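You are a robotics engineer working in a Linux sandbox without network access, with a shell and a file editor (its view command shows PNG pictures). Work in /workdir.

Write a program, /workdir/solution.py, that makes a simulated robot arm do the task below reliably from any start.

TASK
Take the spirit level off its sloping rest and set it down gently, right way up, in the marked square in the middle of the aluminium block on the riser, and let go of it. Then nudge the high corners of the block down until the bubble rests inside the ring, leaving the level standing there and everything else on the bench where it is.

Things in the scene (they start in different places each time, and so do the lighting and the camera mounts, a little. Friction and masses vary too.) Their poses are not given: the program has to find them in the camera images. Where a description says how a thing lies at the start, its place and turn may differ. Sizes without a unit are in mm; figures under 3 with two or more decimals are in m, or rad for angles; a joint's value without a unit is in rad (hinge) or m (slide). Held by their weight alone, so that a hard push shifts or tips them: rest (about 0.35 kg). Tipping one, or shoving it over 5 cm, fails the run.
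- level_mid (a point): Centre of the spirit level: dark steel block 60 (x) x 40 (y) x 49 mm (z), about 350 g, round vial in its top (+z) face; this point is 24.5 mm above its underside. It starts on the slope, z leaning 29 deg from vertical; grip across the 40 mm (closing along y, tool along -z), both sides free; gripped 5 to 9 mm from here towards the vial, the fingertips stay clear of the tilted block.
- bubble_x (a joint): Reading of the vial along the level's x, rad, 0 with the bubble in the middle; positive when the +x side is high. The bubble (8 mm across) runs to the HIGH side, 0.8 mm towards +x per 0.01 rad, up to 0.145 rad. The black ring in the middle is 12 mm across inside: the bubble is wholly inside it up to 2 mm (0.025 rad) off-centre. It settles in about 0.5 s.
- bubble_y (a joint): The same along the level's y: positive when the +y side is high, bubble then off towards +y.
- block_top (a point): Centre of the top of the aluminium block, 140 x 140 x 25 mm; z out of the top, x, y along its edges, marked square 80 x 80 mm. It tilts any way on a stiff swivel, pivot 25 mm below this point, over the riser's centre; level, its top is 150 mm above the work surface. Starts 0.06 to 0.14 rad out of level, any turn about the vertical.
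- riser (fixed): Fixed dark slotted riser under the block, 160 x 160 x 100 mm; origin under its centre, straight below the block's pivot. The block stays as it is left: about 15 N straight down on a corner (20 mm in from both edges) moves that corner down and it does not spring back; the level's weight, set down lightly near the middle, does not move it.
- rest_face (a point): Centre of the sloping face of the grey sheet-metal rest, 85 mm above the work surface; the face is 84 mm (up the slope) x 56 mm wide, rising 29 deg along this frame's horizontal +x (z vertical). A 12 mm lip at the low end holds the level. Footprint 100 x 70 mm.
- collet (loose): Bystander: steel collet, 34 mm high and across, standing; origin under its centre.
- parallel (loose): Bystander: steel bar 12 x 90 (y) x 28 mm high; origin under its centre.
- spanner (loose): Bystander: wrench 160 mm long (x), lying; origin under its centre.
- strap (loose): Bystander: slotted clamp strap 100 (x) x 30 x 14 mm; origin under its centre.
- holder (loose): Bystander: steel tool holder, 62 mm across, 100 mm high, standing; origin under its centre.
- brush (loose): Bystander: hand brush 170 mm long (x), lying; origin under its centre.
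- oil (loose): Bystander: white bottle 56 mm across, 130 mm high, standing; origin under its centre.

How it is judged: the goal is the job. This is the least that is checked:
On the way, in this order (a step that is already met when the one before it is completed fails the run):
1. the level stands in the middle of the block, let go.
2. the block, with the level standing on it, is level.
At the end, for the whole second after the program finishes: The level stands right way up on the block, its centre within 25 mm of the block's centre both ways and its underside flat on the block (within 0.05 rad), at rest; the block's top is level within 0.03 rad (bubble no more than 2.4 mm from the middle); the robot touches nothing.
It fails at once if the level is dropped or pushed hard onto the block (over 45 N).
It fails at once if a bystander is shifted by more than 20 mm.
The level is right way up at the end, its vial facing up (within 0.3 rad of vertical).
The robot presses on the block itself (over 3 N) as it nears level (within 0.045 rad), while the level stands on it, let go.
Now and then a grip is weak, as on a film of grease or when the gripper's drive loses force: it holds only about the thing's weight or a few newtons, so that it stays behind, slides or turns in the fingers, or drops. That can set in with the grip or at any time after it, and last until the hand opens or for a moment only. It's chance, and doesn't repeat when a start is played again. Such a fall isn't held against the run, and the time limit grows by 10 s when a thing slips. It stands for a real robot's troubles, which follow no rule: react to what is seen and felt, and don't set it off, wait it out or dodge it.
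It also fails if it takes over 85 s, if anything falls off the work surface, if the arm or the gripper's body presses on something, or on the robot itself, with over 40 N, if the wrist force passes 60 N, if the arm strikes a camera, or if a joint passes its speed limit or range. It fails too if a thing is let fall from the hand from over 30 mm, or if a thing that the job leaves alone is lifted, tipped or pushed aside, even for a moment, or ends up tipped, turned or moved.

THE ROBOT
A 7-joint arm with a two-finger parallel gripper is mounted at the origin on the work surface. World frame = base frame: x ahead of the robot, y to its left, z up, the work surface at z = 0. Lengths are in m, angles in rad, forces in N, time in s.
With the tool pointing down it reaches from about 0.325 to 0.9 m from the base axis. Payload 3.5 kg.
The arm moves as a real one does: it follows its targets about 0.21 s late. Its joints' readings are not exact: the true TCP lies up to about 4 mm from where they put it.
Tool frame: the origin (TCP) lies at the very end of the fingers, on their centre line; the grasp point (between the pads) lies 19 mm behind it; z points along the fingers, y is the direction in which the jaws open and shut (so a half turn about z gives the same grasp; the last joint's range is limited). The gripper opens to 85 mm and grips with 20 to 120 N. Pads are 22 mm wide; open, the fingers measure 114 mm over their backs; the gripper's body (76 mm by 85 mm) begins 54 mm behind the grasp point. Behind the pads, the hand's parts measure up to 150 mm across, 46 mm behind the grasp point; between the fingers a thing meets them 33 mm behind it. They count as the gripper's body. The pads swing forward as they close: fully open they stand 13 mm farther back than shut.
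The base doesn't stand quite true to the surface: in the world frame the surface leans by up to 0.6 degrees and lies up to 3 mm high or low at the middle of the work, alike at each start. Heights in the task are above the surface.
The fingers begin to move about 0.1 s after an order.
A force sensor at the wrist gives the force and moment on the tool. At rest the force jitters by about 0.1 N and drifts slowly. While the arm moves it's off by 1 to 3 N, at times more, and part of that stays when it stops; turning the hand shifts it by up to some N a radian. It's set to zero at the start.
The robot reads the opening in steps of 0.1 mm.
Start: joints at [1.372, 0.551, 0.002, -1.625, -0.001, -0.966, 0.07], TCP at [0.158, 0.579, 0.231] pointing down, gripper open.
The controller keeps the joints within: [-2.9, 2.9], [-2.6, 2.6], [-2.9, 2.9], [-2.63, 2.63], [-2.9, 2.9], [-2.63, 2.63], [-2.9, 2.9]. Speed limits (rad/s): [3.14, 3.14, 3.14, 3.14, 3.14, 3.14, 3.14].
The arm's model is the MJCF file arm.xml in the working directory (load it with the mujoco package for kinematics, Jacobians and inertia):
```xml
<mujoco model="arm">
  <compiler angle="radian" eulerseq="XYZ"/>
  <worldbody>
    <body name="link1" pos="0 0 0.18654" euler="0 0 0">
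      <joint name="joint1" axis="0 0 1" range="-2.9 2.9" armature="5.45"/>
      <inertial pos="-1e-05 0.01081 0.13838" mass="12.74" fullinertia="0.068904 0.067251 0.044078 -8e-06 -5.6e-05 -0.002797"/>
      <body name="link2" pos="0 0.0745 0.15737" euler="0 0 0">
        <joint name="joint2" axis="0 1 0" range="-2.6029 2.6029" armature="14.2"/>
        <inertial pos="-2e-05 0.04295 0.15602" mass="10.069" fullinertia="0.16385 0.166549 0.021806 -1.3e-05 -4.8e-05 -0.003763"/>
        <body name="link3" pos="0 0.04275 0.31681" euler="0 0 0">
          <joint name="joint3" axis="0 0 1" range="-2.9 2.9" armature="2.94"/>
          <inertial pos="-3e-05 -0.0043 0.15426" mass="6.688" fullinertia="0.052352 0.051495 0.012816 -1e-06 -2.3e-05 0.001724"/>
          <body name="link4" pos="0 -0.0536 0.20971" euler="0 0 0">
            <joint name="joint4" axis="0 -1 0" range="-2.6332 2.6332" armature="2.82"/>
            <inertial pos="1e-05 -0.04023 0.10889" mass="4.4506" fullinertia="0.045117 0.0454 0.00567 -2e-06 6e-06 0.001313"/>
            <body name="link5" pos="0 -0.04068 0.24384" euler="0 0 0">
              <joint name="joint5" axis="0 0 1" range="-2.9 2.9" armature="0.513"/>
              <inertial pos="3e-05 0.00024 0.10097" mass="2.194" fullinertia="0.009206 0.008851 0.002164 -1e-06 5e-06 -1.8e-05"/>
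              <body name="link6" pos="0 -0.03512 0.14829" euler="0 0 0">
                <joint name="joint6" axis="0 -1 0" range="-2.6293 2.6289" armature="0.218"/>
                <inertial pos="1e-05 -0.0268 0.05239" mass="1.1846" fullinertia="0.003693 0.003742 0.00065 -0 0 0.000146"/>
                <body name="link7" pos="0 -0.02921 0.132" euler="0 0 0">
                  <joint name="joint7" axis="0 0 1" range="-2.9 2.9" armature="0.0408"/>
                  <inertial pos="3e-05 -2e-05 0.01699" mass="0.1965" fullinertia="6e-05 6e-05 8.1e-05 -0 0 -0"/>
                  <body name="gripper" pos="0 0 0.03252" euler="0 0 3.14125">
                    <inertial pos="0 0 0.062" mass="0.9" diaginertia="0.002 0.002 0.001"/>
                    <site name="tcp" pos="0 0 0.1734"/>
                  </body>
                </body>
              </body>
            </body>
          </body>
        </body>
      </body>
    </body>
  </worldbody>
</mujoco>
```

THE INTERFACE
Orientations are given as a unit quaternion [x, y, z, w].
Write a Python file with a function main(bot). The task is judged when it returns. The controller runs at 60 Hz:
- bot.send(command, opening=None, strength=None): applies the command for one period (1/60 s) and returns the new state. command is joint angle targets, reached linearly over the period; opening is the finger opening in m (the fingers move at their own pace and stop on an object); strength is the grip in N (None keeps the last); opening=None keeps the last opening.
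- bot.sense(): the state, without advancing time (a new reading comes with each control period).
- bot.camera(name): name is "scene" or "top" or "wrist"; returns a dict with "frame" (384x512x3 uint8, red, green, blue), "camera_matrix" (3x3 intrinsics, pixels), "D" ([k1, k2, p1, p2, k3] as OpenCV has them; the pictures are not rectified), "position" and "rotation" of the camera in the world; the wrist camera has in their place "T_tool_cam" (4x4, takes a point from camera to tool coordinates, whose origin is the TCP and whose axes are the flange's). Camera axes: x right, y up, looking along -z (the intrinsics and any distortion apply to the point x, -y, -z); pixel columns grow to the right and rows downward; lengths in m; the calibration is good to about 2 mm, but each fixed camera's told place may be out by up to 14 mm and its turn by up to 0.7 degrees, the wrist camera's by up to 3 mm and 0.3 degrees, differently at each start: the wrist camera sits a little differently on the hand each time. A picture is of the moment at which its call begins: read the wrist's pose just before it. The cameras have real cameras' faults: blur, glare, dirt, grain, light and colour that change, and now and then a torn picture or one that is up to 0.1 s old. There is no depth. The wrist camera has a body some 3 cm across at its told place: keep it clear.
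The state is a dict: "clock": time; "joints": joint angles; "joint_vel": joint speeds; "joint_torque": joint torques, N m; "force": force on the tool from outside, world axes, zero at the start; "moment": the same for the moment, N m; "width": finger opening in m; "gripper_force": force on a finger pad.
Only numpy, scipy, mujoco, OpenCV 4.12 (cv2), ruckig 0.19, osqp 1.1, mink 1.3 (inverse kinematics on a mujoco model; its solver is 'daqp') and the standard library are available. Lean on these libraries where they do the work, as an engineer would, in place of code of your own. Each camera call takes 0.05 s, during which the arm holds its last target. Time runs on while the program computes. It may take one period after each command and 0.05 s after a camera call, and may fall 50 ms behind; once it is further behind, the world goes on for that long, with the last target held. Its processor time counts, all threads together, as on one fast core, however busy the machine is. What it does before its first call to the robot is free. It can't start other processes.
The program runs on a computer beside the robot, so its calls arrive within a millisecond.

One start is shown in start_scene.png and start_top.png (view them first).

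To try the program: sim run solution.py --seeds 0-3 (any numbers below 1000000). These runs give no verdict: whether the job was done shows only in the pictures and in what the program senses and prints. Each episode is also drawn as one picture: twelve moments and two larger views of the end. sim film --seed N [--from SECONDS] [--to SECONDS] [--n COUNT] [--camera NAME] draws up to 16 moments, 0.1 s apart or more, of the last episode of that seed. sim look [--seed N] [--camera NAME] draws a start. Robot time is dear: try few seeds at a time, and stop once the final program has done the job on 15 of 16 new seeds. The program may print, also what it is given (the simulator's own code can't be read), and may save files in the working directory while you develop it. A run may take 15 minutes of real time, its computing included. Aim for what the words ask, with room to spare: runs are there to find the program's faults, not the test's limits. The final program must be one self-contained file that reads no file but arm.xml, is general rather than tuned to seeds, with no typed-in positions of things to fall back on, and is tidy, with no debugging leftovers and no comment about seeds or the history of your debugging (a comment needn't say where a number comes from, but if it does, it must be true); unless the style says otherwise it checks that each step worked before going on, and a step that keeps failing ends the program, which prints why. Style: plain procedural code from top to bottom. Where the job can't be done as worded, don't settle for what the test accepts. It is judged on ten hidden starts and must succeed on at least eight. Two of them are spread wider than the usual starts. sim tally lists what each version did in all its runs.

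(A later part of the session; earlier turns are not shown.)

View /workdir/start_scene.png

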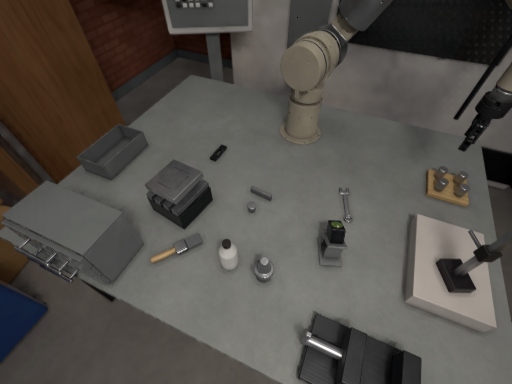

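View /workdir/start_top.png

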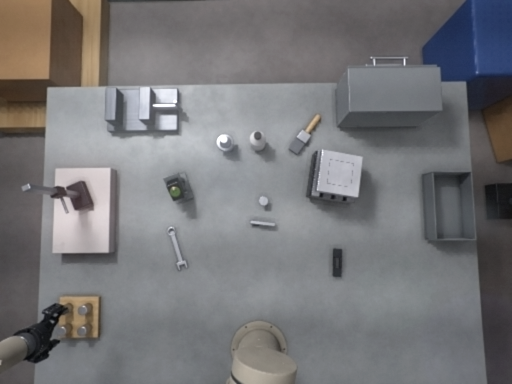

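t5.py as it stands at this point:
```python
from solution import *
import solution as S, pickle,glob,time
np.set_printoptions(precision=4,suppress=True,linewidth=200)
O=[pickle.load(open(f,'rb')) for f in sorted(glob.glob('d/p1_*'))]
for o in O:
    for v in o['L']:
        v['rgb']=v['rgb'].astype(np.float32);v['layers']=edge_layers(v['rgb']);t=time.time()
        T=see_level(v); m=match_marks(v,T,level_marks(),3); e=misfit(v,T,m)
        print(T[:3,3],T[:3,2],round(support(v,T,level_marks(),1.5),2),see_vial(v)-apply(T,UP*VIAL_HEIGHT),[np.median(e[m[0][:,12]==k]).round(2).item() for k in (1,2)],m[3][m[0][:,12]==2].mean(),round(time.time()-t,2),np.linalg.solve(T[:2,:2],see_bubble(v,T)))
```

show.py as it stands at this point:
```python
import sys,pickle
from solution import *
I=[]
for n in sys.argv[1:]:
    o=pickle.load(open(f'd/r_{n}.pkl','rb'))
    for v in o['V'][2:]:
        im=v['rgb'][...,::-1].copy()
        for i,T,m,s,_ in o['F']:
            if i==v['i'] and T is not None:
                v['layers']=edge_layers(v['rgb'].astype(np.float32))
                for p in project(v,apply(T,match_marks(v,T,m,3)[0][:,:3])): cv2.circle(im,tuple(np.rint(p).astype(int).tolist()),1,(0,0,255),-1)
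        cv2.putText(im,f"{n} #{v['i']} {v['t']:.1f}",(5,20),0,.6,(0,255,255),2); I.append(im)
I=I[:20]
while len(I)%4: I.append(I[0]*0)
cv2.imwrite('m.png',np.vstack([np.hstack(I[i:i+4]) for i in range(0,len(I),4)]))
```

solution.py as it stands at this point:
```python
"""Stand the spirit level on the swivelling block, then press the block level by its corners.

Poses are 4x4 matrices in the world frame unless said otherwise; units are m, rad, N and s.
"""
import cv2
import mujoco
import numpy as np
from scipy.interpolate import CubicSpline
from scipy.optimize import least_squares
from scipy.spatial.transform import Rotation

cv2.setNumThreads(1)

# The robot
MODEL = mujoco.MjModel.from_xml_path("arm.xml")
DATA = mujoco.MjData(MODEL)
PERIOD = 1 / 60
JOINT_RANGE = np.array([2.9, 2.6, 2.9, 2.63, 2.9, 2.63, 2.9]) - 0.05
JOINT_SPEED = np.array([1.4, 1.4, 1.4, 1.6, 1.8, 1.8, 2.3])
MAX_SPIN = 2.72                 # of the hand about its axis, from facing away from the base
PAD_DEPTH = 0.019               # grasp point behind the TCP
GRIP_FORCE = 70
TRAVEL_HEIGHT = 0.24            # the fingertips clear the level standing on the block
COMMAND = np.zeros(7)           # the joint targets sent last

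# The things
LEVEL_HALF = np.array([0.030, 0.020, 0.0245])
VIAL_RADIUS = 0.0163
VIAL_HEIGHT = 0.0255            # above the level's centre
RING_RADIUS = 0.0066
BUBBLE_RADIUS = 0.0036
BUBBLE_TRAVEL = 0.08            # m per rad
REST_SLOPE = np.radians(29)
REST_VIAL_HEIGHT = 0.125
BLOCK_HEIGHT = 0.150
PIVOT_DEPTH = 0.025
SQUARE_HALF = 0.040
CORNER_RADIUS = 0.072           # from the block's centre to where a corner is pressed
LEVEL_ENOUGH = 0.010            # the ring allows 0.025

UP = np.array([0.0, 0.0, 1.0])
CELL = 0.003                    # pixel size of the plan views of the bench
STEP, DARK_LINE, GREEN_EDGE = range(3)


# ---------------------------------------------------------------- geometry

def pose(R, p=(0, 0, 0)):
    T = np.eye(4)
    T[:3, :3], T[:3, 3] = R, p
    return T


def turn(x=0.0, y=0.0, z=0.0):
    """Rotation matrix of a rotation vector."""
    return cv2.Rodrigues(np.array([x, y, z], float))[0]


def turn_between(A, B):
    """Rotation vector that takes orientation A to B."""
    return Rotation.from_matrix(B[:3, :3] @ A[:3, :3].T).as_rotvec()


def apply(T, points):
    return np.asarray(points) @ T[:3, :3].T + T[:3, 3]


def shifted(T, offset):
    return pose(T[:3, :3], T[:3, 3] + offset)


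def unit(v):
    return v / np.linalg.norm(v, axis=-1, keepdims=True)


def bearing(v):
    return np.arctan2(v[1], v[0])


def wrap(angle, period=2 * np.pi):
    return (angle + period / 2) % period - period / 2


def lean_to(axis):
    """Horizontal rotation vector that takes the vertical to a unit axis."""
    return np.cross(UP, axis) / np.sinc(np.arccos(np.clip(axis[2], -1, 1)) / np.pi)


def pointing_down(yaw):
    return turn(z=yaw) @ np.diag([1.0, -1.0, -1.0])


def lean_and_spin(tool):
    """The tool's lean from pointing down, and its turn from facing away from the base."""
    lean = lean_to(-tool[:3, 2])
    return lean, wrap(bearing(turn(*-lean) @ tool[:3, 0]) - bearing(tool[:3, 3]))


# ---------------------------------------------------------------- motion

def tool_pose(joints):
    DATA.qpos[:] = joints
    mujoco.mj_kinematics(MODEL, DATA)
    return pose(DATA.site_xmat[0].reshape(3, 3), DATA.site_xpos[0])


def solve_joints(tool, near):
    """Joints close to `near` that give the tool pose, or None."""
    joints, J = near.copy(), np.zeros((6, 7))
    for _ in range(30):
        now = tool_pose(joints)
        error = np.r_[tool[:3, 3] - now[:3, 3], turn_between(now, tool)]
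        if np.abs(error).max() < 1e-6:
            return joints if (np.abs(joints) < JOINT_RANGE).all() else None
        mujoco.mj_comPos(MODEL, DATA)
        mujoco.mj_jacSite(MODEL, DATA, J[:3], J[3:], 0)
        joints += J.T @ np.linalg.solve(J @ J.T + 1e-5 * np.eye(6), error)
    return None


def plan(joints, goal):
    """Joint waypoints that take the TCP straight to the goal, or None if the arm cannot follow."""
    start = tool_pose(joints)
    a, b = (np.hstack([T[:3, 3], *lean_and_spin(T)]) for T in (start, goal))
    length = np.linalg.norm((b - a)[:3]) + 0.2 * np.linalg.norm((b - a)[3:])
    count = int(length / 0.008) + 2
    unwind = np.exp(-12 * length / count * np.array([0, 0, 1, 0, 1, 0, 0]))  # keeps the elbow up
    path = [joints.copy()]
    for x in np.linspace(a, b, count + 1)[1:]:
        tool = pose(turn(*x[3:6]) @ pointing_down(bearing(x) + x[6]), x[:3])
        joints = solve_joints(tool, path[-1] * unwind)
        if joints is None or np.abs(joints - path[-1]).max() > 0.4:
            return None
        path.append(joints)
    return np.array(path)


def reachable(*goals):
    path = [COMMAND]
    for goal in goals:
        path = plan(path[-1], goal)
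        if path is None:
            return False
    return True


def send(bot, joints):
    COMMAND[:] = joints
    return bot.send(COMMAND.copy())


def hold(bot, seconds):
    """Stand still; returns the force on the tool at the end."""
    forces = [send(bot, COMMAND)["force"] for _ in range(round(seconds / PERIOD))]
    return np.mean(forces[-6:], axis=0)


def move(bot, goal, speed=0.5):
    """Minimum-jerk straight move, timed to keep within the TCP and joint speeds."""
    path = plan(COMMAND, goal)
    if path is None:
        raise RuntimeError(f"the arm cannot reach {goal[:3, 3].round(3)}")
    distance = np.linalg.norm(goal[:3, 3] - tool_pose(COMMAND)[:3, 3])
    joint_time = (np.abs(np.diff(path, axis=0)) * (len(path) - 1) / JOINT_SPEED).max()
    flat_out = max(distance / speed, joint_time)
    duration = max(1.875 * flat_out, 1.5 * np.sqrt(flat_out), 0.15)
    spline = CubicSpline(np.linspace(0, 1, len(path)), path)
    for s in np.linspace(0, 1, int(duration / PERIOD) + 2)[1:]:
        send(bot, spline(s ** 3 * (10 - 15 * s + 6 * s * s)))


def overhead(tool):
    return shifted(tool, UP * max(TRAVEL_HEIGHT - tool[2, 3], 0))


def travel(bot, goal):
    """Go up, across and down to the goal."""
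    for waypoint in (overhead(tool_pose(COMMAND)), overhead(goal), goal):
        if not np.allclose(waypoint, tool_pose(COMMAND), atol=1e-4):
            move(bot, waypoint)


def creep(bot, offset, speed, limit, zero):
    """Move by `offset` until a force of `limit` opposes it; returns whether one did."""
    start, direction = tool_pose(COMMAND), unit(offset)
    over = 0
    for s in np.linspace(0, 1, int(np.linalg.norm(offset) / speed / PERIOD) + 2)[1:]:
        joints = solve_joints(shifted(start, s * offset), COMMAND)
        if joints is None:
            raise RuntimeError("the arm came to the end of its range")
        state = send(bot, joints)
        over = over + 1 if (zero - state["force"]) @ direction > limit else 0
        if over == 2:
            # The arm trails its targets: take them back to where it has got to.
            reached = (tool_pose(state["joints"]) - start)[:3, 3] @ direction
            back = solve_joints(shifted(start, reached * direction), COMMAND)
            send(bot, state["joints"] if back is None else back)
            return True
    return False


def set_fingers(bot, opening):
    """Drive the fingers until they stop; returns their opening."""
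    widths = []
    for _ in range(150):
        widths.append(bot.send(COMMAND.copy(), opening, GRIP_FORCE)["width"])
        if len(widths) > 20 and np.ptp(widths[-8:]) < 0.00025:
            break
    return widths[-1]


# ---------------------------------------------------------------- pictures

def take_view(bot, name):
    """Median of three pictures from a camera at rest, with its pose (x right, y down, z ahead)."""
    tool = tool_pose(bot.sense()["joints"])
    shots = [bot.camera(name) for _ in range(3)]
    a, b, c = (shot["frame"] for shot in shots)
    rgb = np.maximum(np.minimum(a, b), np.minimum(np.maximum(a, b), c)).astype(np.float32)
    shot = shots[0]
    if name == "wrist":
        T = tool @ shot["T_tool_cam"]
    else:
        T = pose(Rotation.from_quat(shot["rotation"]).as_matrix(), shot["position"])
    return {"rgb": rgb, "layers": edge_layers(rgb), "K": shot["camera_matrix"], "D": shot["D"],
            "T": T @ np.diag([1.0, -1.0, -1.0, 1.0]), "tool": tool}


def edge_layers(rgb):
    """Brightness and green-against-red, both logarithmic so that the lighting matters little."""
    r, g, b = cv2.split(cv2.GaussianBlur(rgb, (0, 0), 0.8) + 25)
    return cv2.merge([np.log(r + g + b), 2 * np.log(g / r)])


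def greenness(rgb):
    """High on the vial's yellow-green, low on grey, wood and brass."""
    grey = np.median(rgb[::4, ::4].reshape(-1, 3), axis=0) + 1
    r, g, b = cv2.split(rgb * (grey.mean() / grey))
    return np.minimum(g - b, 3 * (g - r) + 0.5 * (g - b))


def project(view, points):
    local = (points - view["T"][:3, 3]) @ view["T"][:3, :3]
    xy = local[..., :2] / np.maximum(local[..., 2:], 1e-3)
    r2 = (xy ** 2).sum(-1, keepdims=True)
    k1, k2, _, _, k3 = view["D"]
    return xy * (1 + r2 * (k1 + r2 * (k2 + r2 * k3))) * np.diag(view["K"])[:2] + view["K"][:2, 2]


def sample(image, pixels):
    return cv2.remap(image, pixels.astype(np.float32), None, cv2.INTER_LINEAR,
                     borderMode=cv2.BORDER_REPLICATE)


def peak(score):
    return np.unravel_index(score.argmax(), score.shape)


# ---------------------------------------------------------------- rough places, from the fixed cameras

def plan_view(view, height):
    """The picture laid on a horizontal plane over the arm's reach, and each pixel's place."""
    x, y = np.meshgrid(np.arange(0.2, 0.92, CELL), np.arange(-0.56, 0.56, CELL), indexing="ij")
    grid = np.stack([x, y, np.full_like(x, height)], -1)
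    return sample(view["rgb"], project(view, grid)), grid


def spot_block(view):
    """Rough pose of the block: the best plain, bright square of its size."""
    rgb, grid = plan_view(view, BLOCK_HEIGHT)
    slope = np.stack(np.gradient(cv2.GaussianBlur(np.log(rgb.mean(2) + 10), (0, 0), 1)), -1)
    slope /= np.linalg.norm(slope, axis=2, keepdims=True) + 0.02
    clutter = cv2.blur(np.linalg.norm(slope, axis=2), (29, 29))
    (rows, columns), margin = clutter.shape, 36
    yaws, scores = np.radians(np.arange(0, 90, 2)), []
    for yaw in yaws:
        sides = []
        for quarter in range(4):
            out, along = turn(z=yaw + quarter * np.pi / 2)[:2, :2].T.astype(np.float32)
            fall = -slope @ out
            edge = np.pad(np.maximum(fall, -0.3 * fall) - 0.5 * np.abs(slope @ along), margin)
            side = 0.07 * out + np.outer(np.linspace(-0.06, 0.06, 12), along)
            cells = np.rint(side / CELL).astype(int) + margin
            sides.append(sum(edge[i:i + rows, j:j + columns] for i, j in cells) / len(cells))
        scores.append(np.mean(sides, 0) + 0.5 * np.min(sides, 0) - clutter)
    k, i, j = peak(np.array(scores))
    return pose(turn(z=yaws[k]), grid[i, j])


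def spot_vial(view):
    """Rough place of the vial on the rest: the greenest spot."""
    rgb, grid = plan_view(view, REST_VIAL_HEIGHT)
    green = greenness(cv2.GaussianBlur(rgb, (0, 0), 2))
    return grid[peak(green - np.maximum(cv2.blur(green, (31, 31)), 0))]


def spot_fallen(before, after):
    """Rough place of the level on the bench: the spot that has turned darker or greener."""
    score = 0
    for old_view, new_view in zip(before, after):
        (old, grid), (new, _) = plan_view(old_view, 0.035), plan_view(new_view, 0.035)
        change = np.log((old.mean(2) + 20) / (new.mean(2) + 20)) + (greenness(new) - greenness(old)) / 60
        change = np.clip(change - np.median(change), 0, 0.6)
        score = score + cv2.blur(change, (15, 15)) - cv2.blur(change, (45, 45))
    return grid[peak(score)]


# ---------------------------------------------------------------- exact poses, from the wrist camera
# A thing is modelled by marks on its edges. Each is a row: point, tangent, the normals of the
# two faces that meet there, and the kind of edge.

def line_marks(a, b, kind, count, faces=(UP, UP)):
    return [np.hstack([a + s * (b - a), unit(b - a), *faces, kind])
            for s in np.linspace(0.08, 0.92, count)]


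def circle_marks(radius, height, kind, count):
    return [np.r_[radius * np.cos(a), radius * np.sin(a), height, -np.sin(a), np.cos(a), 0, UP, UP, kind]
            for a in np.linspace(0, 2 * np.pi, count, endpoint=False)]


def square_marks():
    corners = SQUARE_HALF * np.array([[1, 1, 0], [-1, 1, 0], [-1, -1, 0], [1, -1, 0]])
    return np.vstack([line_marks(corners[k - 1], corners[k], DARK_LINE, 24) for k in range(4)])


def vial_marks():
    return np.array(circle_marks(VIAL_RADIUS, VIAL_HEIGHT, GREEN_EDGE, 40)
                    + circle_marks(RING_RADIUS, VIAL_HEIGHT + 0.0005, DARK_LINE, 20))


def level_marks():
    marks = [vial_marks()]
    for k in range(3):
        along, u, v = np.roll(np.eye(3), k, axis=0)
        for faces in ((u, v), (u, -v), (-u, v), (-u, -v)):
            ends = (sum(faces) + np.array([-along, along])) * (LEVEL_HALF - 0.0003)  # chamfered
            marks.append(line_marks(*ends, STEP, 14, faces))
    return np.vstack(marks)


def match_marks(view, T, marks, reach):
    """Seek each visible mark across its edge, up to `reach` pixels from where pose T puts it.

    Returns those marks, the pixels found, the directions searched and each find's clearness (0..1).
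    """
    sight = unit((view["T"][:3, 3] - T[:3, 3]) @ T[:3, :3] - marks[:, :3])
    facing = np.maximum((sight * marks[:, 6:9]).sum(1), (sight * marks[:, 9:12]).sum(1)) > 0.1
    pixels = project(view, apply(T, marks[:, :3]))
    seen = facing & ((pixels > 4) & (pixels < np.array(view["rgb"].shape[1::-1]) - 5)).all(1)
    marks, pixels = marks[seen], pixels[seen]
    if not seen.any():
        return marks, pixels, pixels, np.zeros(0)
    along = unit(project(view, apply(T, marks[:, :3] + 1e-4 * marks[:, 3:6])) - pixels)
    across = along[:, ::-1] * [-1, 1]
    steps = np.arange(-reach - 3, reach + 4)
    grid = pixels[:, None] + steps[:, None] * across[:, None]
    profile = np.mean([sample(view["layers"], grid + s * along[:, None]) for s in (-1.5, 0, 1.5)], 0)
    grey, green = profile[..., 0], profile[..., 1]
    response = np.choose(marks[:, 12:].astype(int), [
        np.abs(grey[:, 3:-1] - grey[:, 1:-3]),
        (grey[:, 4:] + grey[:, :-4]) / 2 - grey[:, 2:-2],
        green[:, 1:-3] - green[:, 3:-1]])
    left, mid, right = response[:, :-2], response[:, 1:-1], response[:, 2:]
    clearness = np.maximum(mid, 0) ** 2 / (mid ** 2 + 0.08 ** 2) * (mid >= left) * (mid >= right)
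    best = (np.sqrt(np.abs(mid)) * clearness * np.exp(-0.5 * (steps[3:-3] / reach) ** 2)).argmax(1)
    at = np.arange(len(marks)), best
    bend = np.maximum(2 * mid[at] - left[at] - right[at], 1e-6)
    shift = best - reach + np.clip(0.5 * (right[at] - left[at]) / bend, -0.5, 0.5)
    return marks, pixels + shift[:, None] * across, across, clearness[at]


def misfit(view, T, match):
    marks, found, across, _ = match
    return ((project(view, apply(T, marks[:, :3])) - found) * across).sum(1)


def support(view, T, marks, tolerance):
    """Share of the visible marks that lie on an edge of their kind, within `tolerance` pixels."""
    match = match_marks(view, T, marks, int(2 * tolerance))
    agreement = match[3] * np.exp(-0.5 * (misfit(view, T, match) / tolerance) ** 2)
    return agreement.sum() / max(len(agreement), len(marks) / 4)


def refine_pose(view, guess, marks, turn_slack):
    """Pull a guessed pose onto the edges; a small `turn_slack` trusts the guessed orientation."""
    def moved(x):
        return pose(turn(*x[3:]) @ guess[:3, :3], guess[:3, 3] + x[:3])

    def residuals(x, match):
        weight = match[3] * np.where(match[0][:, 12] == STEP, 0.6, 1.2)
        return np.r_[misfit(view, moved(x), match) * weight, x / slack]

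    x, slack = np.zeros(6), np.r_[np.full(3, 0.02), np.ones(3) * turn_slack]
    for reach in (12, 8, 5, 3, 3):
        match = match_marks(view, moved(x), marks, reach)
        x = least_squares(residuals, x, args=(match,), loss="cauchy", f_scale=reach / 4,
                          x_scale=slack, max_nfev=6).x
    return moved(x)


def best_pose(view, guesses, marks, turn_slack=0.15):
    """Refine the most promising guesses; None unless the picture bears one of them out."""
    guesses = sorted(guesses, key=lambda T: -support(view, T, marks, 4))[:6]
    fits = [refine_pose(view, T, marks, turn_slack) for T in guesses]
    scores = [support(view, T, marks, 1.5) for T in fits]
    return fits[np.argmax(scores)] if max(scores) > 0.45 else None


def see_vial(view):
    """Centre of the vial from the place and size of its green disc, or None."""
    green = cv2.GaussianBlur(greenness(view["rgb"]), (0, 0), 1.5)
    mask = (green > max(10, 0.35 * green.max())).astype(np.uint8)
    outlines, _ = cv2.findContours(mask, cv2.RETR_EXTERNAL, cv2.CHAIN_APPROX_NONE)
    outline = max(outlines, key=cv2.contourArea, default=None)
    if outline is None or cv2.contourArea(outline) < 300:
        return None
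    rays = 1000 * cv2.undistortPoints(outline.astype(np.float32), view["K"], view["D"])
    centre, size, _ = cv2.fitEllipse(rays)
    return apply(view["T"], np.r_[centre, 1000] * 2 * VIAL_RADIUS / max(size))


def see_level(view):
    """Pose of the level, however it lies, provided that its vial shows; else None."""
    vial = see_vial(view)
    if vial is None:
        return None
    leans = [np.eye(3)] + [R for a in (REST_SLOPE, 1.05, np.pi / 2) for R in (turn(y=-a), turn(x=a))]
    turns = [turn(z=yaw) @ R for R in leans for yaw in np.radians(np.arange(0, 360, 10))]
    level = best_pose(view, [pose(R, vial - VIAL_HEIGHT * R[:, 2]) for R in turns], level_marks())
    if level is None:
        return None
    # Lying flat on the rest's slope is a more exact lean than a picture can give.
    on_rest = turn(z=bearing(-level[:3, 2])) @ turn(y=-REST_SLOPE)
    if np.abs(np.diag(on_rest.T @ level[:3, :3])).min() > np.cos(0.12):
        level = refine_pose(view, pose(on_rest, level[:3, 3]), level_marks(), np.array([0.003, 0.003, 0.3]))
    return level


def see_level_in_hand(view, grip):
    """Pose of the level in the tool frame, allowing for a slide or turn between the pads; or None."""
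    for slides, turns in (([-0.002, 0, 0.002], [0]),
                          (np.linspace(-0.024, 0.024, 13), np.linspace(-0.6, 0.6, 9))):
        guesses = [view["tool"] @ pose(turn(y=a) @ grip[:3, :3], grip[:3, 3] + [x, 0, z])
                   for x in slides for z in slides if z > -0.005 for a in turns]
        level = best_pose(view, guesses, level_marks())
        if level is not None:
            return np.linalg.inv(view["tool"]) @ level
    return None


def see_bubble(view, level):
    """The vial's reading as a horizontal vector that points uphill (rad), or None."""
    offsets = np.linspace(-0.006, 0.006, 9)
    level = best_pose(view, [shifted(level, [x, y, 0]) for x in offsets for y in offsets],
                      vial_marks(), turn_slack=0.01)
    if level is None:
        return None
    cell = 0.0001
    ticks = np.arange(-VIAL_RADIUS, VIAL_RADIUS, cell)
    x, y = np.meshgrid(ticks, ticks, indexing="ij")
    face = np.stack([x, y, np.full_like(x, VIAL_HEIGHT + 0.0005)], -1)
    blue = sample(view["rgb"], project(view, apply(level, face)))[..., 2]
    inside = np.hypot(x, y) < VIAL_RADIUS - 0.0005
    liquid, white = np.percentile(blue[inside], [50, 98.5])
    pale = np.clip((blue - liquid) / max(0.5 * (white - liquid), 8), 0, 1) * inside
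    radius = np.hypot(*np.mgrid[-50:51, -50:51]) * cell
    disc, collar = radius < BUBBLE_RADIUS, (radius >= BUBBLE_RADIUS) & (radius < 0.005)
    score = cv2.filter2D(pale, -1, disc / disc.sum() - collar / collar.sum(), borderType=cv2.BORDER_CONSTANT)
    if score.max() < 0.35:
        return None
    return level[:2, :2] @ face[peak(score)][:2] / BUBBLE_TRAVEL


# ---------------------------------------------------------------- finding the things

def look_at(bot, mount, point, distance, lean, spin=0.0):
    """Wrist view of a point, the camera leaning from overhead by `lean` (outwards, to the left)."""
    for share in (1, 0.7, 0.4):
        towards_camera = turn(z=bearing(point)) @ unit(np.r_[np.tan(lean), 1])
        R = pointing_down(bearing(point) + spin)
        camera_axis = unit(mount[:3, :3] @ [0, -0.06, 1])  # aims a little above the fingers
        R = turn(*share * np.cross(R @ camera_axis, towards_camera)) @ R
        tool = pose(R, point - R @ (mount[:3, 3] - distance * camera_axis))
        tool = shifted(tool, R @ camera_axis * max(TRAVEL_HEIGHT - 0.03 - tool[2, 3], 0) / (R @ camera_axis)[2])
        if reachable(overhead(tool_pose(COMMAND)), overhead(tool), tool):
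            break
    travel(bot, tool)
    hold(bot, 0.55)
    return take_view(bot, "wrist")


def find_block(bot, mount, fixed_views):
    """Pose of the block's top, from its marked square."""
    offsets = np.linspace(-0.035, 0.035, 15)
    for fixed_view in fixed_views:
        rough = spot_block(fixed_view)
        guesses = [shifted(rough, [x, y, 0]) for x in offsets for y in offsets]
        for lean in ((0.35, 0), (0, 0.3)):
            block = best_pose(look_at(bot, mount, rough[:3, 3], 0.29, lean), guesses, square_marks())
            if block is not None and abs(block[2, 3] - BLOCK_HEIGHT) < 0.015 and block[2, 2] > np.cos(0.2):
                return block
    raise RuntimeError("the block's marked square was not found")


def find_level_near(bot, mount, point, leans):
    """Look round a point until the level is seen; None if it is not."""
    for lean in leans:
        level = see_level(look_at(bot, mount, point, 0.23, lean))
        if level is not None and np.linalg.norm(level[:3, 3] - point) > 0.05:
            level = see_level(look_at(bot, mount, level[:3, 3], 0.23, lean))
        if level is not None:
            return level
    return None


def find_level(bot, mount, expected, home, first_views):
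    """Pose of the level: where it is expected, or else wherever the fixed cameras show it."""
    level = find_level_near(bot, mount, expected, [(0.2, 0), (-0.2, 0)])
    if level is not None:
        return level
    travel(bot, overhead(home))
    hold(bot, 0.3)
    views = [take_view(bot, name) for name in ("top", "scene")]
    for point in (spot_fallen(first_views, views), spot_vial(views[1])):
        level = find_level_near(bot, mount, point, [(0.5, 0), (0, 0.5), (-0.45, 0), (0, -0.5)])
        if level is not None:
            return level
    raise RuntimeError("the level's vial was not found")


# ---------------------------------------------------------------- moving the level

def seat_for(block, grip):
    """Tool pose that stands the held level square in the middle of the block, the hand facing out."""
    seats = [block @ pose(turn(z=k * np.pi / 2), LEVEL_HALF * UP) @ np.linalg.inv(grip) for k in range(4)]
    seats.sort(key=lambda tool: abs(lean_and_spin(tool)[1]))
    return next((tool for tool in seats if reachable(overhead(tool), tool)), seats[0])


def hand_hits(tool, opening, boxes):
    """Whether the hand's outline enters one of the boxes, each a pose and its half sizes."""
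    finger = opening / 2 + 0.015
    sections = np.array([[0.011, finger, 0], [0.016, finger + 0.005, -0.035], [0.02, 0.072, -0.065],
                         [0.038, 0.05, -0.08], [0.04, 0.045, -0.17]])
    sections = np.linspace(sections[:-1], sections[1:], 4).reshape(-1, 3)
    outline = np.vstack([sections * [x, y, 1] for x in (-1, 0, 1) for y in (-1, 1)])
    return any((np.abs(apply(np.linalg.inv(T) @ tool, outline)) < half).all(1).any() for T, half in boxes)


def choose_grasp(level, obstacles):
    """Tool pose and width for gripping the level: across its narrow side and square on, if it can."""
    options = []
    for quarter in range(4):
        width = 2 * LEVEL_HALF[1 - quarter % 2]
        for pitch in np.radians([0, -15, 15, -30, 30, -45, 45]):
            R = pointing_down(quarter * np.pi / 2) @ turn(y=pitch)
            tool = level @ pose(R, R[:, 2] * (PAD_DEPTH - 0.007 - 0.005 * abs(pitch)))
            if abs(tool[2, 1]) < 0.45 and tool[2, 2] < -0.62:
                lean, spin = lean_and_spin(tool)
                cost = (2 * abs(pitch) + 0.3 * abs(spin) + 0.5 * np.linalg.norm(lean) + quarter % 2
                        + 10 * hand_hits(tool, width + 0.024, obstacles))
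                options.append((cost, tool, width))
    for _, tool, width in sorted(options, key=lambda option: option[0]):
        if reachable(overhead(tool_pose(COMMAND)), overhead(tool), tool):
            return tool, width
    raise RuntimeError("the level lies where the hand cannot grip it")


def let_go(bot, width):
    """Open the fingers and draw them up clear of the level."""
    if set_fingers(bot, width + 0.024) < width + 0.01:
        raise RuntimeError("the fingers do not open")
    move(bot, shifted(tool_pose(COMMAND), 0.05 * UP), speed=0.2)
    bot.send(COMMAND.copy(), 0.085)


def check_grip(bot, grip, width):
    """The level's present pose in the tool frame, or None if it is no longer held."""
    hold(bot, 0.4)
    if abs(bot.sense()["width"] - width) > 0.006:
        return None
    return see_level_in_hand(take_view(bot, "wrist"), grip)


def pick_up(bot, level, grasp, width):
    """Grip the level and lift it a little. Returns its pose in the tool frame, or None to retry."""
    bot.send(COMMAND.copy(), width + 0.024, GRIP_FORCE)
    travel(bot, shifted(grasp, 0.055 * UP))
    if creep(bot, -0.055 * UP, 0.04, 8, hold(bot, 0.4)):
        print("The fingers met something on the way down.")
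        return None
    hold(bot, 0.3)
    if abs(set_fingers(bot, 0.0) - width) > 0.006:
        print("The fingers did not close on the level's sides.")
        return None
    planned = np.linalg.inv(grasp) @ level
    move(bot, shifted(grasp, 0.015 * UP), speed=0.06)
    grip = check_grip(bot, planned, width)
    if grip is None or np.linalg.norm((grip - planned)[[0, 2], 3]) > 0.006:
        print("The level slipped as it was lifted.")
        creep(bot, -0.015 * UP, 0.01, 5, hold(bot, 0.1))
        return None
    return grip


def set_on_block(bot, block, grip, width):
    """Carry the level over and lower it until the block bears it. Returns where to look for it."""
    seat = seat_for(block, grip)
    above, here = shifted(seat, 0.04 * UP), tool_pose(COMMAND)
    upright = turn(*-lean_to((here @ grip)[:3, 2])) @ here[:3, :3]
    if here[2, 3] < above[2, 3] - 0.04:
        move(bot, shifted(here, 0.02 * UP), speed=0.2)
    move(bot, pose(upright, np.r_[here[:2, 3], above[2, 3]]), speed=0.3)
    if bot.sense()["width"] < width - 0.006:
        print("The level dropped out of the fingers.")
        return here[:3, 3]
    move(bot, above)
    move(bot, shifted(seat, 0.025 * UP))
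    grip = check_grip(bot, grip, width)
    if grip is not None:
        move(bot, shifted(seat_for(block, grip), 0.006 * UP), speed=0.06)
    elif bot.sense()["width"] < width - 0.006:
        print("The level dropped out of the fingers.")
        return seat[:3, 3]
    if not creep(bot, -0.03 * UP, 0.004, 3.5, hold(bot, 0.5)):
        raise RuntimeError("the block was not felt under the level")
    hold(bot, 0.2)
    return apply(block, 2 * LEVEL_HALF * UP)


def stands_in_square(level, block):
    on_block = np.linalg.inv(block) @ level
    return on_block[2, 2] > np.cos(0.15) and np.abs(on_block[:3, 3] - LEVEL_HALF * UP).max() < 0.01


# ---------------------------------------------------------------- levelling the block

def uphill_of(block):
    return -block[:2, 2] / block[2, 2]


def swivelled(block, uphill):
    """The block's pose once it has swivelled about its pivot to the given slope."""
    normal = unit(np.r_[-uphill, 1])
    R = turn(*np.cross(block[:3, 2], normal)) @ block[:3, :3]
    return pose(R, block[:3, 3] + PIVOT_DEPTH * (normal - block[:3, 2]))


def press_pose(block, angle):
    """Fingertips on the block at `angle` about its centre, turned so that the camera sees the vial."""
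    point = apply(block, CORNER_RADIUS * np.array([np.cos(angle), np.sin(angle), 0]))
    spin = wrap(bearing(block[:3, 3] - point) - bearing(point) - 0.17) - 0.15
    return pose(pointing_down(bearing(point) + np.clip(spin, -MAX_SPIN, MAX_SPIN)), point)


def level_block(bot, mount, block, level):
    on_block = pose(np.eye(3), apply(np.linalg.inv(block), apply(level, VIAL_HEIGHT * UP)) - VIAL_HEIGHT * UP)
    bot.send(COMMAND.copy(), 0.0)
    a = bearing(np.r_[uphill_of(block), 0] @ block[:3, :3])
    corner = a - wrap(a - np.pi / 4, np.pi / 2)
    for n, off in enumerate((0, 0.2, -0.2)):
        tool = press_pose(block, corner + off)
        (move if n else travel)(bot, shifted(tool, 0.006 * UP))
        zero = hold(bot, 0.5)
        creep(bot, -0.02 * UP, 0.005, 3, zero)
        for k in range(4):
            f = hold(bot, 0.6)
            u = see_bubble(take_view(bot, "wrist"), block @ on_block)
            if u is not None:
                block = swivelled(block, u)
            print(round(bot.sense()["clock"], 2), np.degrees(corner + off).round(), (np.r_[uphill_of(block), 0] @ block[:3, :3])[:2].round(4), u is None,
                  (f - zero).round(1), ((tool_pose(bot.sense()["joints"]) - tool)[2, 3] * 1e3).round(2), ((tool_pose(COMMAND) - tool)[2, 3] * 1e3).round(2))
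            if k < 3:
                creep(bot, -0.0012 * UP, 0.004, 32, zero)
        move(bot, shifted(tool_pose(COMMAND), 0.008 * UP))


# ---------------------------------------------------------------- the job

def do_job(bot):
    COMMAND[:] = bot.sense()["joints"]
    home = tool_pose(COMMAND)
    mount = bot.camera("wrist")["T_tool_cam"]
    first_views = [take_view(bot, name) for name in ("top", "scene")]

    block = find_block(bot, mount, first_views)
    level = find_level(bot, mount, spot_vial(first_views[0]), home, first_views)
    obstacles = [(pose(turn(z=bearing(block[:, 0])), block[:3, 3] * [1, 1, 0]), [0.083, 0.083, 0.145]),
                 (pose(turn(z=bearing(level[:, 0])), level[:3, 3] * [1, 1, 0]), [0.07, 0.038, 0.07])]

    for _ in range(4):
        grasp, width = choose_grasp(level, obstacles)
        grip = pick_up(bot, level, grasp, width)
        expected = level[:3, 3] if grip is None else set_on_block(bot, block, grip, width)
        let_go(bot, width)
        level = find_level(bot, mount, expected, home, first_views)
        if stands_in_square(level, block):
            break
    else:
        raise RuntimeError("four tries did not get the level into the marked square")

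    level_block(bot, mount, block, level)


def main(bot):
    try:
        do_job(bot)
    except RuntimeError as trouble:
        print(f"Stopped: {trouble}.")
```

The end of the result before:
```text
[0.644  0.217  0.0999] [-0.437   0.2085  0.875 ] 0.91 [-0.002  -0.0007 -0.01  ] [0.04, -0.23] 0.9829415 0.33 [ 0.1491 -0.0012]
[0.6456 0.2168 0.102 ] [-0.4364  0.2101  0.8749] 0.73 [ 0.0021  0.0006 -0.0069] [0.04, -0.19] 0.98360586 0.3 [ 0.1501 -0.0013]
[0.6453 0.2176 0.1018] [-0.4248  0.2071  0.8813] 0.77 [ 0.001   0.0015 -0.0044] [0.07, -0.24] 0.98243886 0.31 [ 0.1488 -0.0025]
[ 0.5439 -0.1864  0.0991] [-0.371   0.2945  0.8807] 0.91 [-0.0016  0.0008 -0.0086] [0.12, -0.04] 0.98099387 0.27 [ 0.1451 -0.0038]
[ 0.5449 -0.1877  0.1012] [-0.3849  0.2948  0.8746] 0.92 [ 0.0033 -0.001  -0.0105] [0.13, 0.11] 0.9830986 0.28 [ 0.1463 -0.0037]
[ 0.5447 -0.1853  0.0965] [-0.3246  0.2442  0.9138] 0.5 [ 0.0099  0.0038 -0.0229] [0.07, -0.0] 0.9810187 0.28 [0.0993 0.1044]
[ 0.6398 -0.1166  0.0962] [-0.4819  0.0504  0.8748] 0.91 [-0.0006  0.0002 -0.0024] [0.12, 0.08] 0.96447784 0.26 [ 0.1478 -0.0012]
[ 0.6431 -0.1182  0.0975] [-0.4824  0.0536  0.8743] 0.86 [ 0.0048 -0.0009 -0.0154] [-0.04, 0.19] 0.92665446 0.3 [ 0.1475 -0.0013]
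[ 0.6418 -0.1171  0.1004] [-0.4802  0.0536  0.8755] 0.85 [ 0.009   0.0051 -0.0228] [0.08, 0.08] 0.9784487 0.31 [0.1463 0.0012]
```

```bash
cd /workdir; python - <<'E'
s=open('solution.py').read()
s=s.replace('''    level = best_pose(view, [pose(R, vial - VIAL_HEIGHT * R[:, 2]) for R in turns], level_marks())
    if level is None:
        return None
''','''    for needed in (0.3, 0.6):  # the first round pins the vial down, the second the body round it
        level = best_pose(view, [pose(R, vial - VIAL_HEIGHT * R[:, 2]) for R in turns], level_marks(), needed)
        if level is None:
            return None
        vial = apply(level, VIAL_HEIGHT * UP)
''')
s=s.replace('marks, turn_slack=0.15):\n    """Refine the most promising guesses; None unless the picture bears one of them out."""','marks, needed=0.5, turn_slack=0.15):\n    """Refine the most promising guesses; None unless one of them gets the support needed."""').replace('max(scores) > 0.45','max(scores) > needed').replace('max(10, 0.35 * green.max())','max(10, 0.25 * green.max())')
open('solution.py','w').write(s)
E
python t5.py; cat solution.py harness.py > dev.py; sim run dev.py --seeds 0 | tee out.txt; python show.py $(grep -oP 'd/r_\K\d+' out.txt)
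```

View /workdir/m.png

```text
[0.644  0.217  0.0999] [-0.437   0.2085  0.875 ] 0.91 [-0.0015 -0.0006 -0.0076] [0.04, -0.23] 0.9829427 0.58 [ 0.1491 -0.0012]
[0.6456 0.2168 0.102 ] [-0.4364  0.2101  0.8749] 0.73 [ 0.0018  0.0004 -0.0057] [0.04, -0.19] 0.9836071 0.59 [ 0.1501 -0.0013]
[0.6453 0.2176 0.1018] [-0.4249  0.2071  0.8813] 0.77 [ 0.0008  0.0009 -0.0027] [0.07, -0.24] 0.98243886 0.62 [ 0.1488 -0.0025]
[ 0.5439 -0.1864  0.0991] [-0.371   0.2945  0.8807] 0.91 [-0.0014  0.0007 -0.0069] [0.12, -0.04] 0.9809942 0.54 [ 0.1451 -0.0038]
[ 0.5449 -0.1877  0.1012] [-0.3849  0.2948  0.8746] 0.92 [ 0.0028 -0.0008 -0.009 ] [0.13, 0.11] 0.9830968 0.58 [ 0.1463 -0.0037]
[ 0.545  -0.187   0.0999] [-0.3767  0.2932  0.8787] 0.81 [ 0.0064  0.0031 -0.0165] [0.07, -0.03] 0.9821898 0.6 [ 0.1464 -0.0038]
[ 0.6398 -0.1166  0.0962] [-0.4819  0.0504  0.8748] 0.91 [-0.0001 -0.0001 -0.0005] [0.12, 0.08] 0.964481 0.52 [ 0.1478 -0.0012]
[ 0.6431 -0.1182  0.0975] [-0.4823  0.0536  0.8743] 0.86 [ 0.0002 -0.0001 -0.0037] [-0.04, 0.19] 0.9266198 0.58 [ 0.1475 -0.0013]
[ 0.6418 -0.1171  0.1004] [-0.4802  0.0536  0.8755] 0.85 [ 0.004   0.0025 -0.0118] [0.08, 0.08] 0.9784487 0.58 [0.1463 0.0012]
seed 0: ran (47.11 s, 3.02 s of it while the program computed)
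  peaks (forces smoothed over 0.04 s; joint_speed as a share of its limit): {'wrist_N': 17.56, 'joint_speed': 0.44}
  printed:
    [3.3] find_block: p[0.4443 0.2601 0.1515] z[0.073  0.1005 0.9922] x[ 0.99  0.09 -0.08] 0.96
    [6.8] see_level: p[ 0.6356 -0.2247  0.1012] z[-0.4709 -0.0848  0.8781] x[0.86 0.15 0.48] 0.92
    [12.7] see_level_in_hand: p[-0.0002  0.0004 -0.0124] z[ 0.0054  0.0206 -0.9998] x[1.   0.   0.01] 0.75
    [17.3] see_level_in_hand: p[-0.0002  0.0007 -0.0121] z[-0.0029  0.0114 -0.9999] x[ 1.   -0.01 -0.  ] 0.66
    [24.5] see_level: p[0.4479 0.2636 0.1734] z[0.0632 0.082  0.9946] x[-0.99 -0.07  0.07] 0.92
    [24.5] stands_in_square: True 
    [28.4] see_bubble: [-0.0688 -0.1013] 0.84
    28.38 -135.0 [-0.0773 -0.0938] False [-1.4 -0.5  5.8] 0.24 0.56
    [29.6] see_bubble: [-0.0662 -0.0929] 0.86
    29.57 -135.0 [-0.074  -0.0859] False [-2.2 -1.   8.7] -0.17 -0.64
    [30.8] see_bubble: [-0.0618 -0.0908] 0.82
    30.76 -135.0 [-0.0696 -0.0842] False [-3.3 -1.3 14.8] -0.97 -1.84
    [31.9] see_bubble: [-0.0573 -0.0694] 0.84
    31.95 -135.0 [-0.0632 -0.0636] False [-3.5 -2.4 16.5] -2.09 -3.04
    [35.0] see_bubble: [-0.0676 -0.0803] 0.86
    35.02 -124.0 [-0.0743 -0.0734] False [-0.4 -1.3  5.9] 1.82 2.11
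    [36.2] see_bubble: [-0.0668 -0.0813] 0.82
    36.22 -124.0 [-0.0736 -0.0744] False [-1.2 -2.1  8.8] 1.4 0.91
    [37.4] see_bubble: [-0.0625 -0.0675] 0.84
    37.42 -124.0 [-0.0681 -0.0612] False [-2.1 -2.9 14. ] 0.52 -0.29
    [38.6] see_bubble: [-0.0643 -0.0489] 0.85
    38.62 -124.0 [-0.0683 -0.0427] False [-2.  -3.9 14.4] -0.67 -1.49
    [42.0] see_bubble: [-0.0683 -0.0604] 0.84
    41.98 -146.0 [-0.0732 -0.0537] False [-1.2 -0.3  5.3] 1.28 1.58
    [43.2] see_bubble: [-0.0648 -0.0577] 0.84
    43.18 -146.0 [-0.0695 -0.0513] False [-1.8 -0.8  8.3] 0.84 0.38
    [44.4] see_bubble: [-0.0577 -0.0532] 0.84
    44.38 -146.0 [-0.0621 -0.0475] False [-3.4 -1.5 13.8] -0.0 -0.82
    [45.6] see_bubble: [-0.038  -0.0499] 0.85
    45.56 -146.0 [-0.0423 -0.0461] False [-4.1 -1.9 13.9] -1.3 -2.02
    d/r_59032.pkl
seed 0 drawn, picture: /workdir/pics/film_6_0.png
1 run
```

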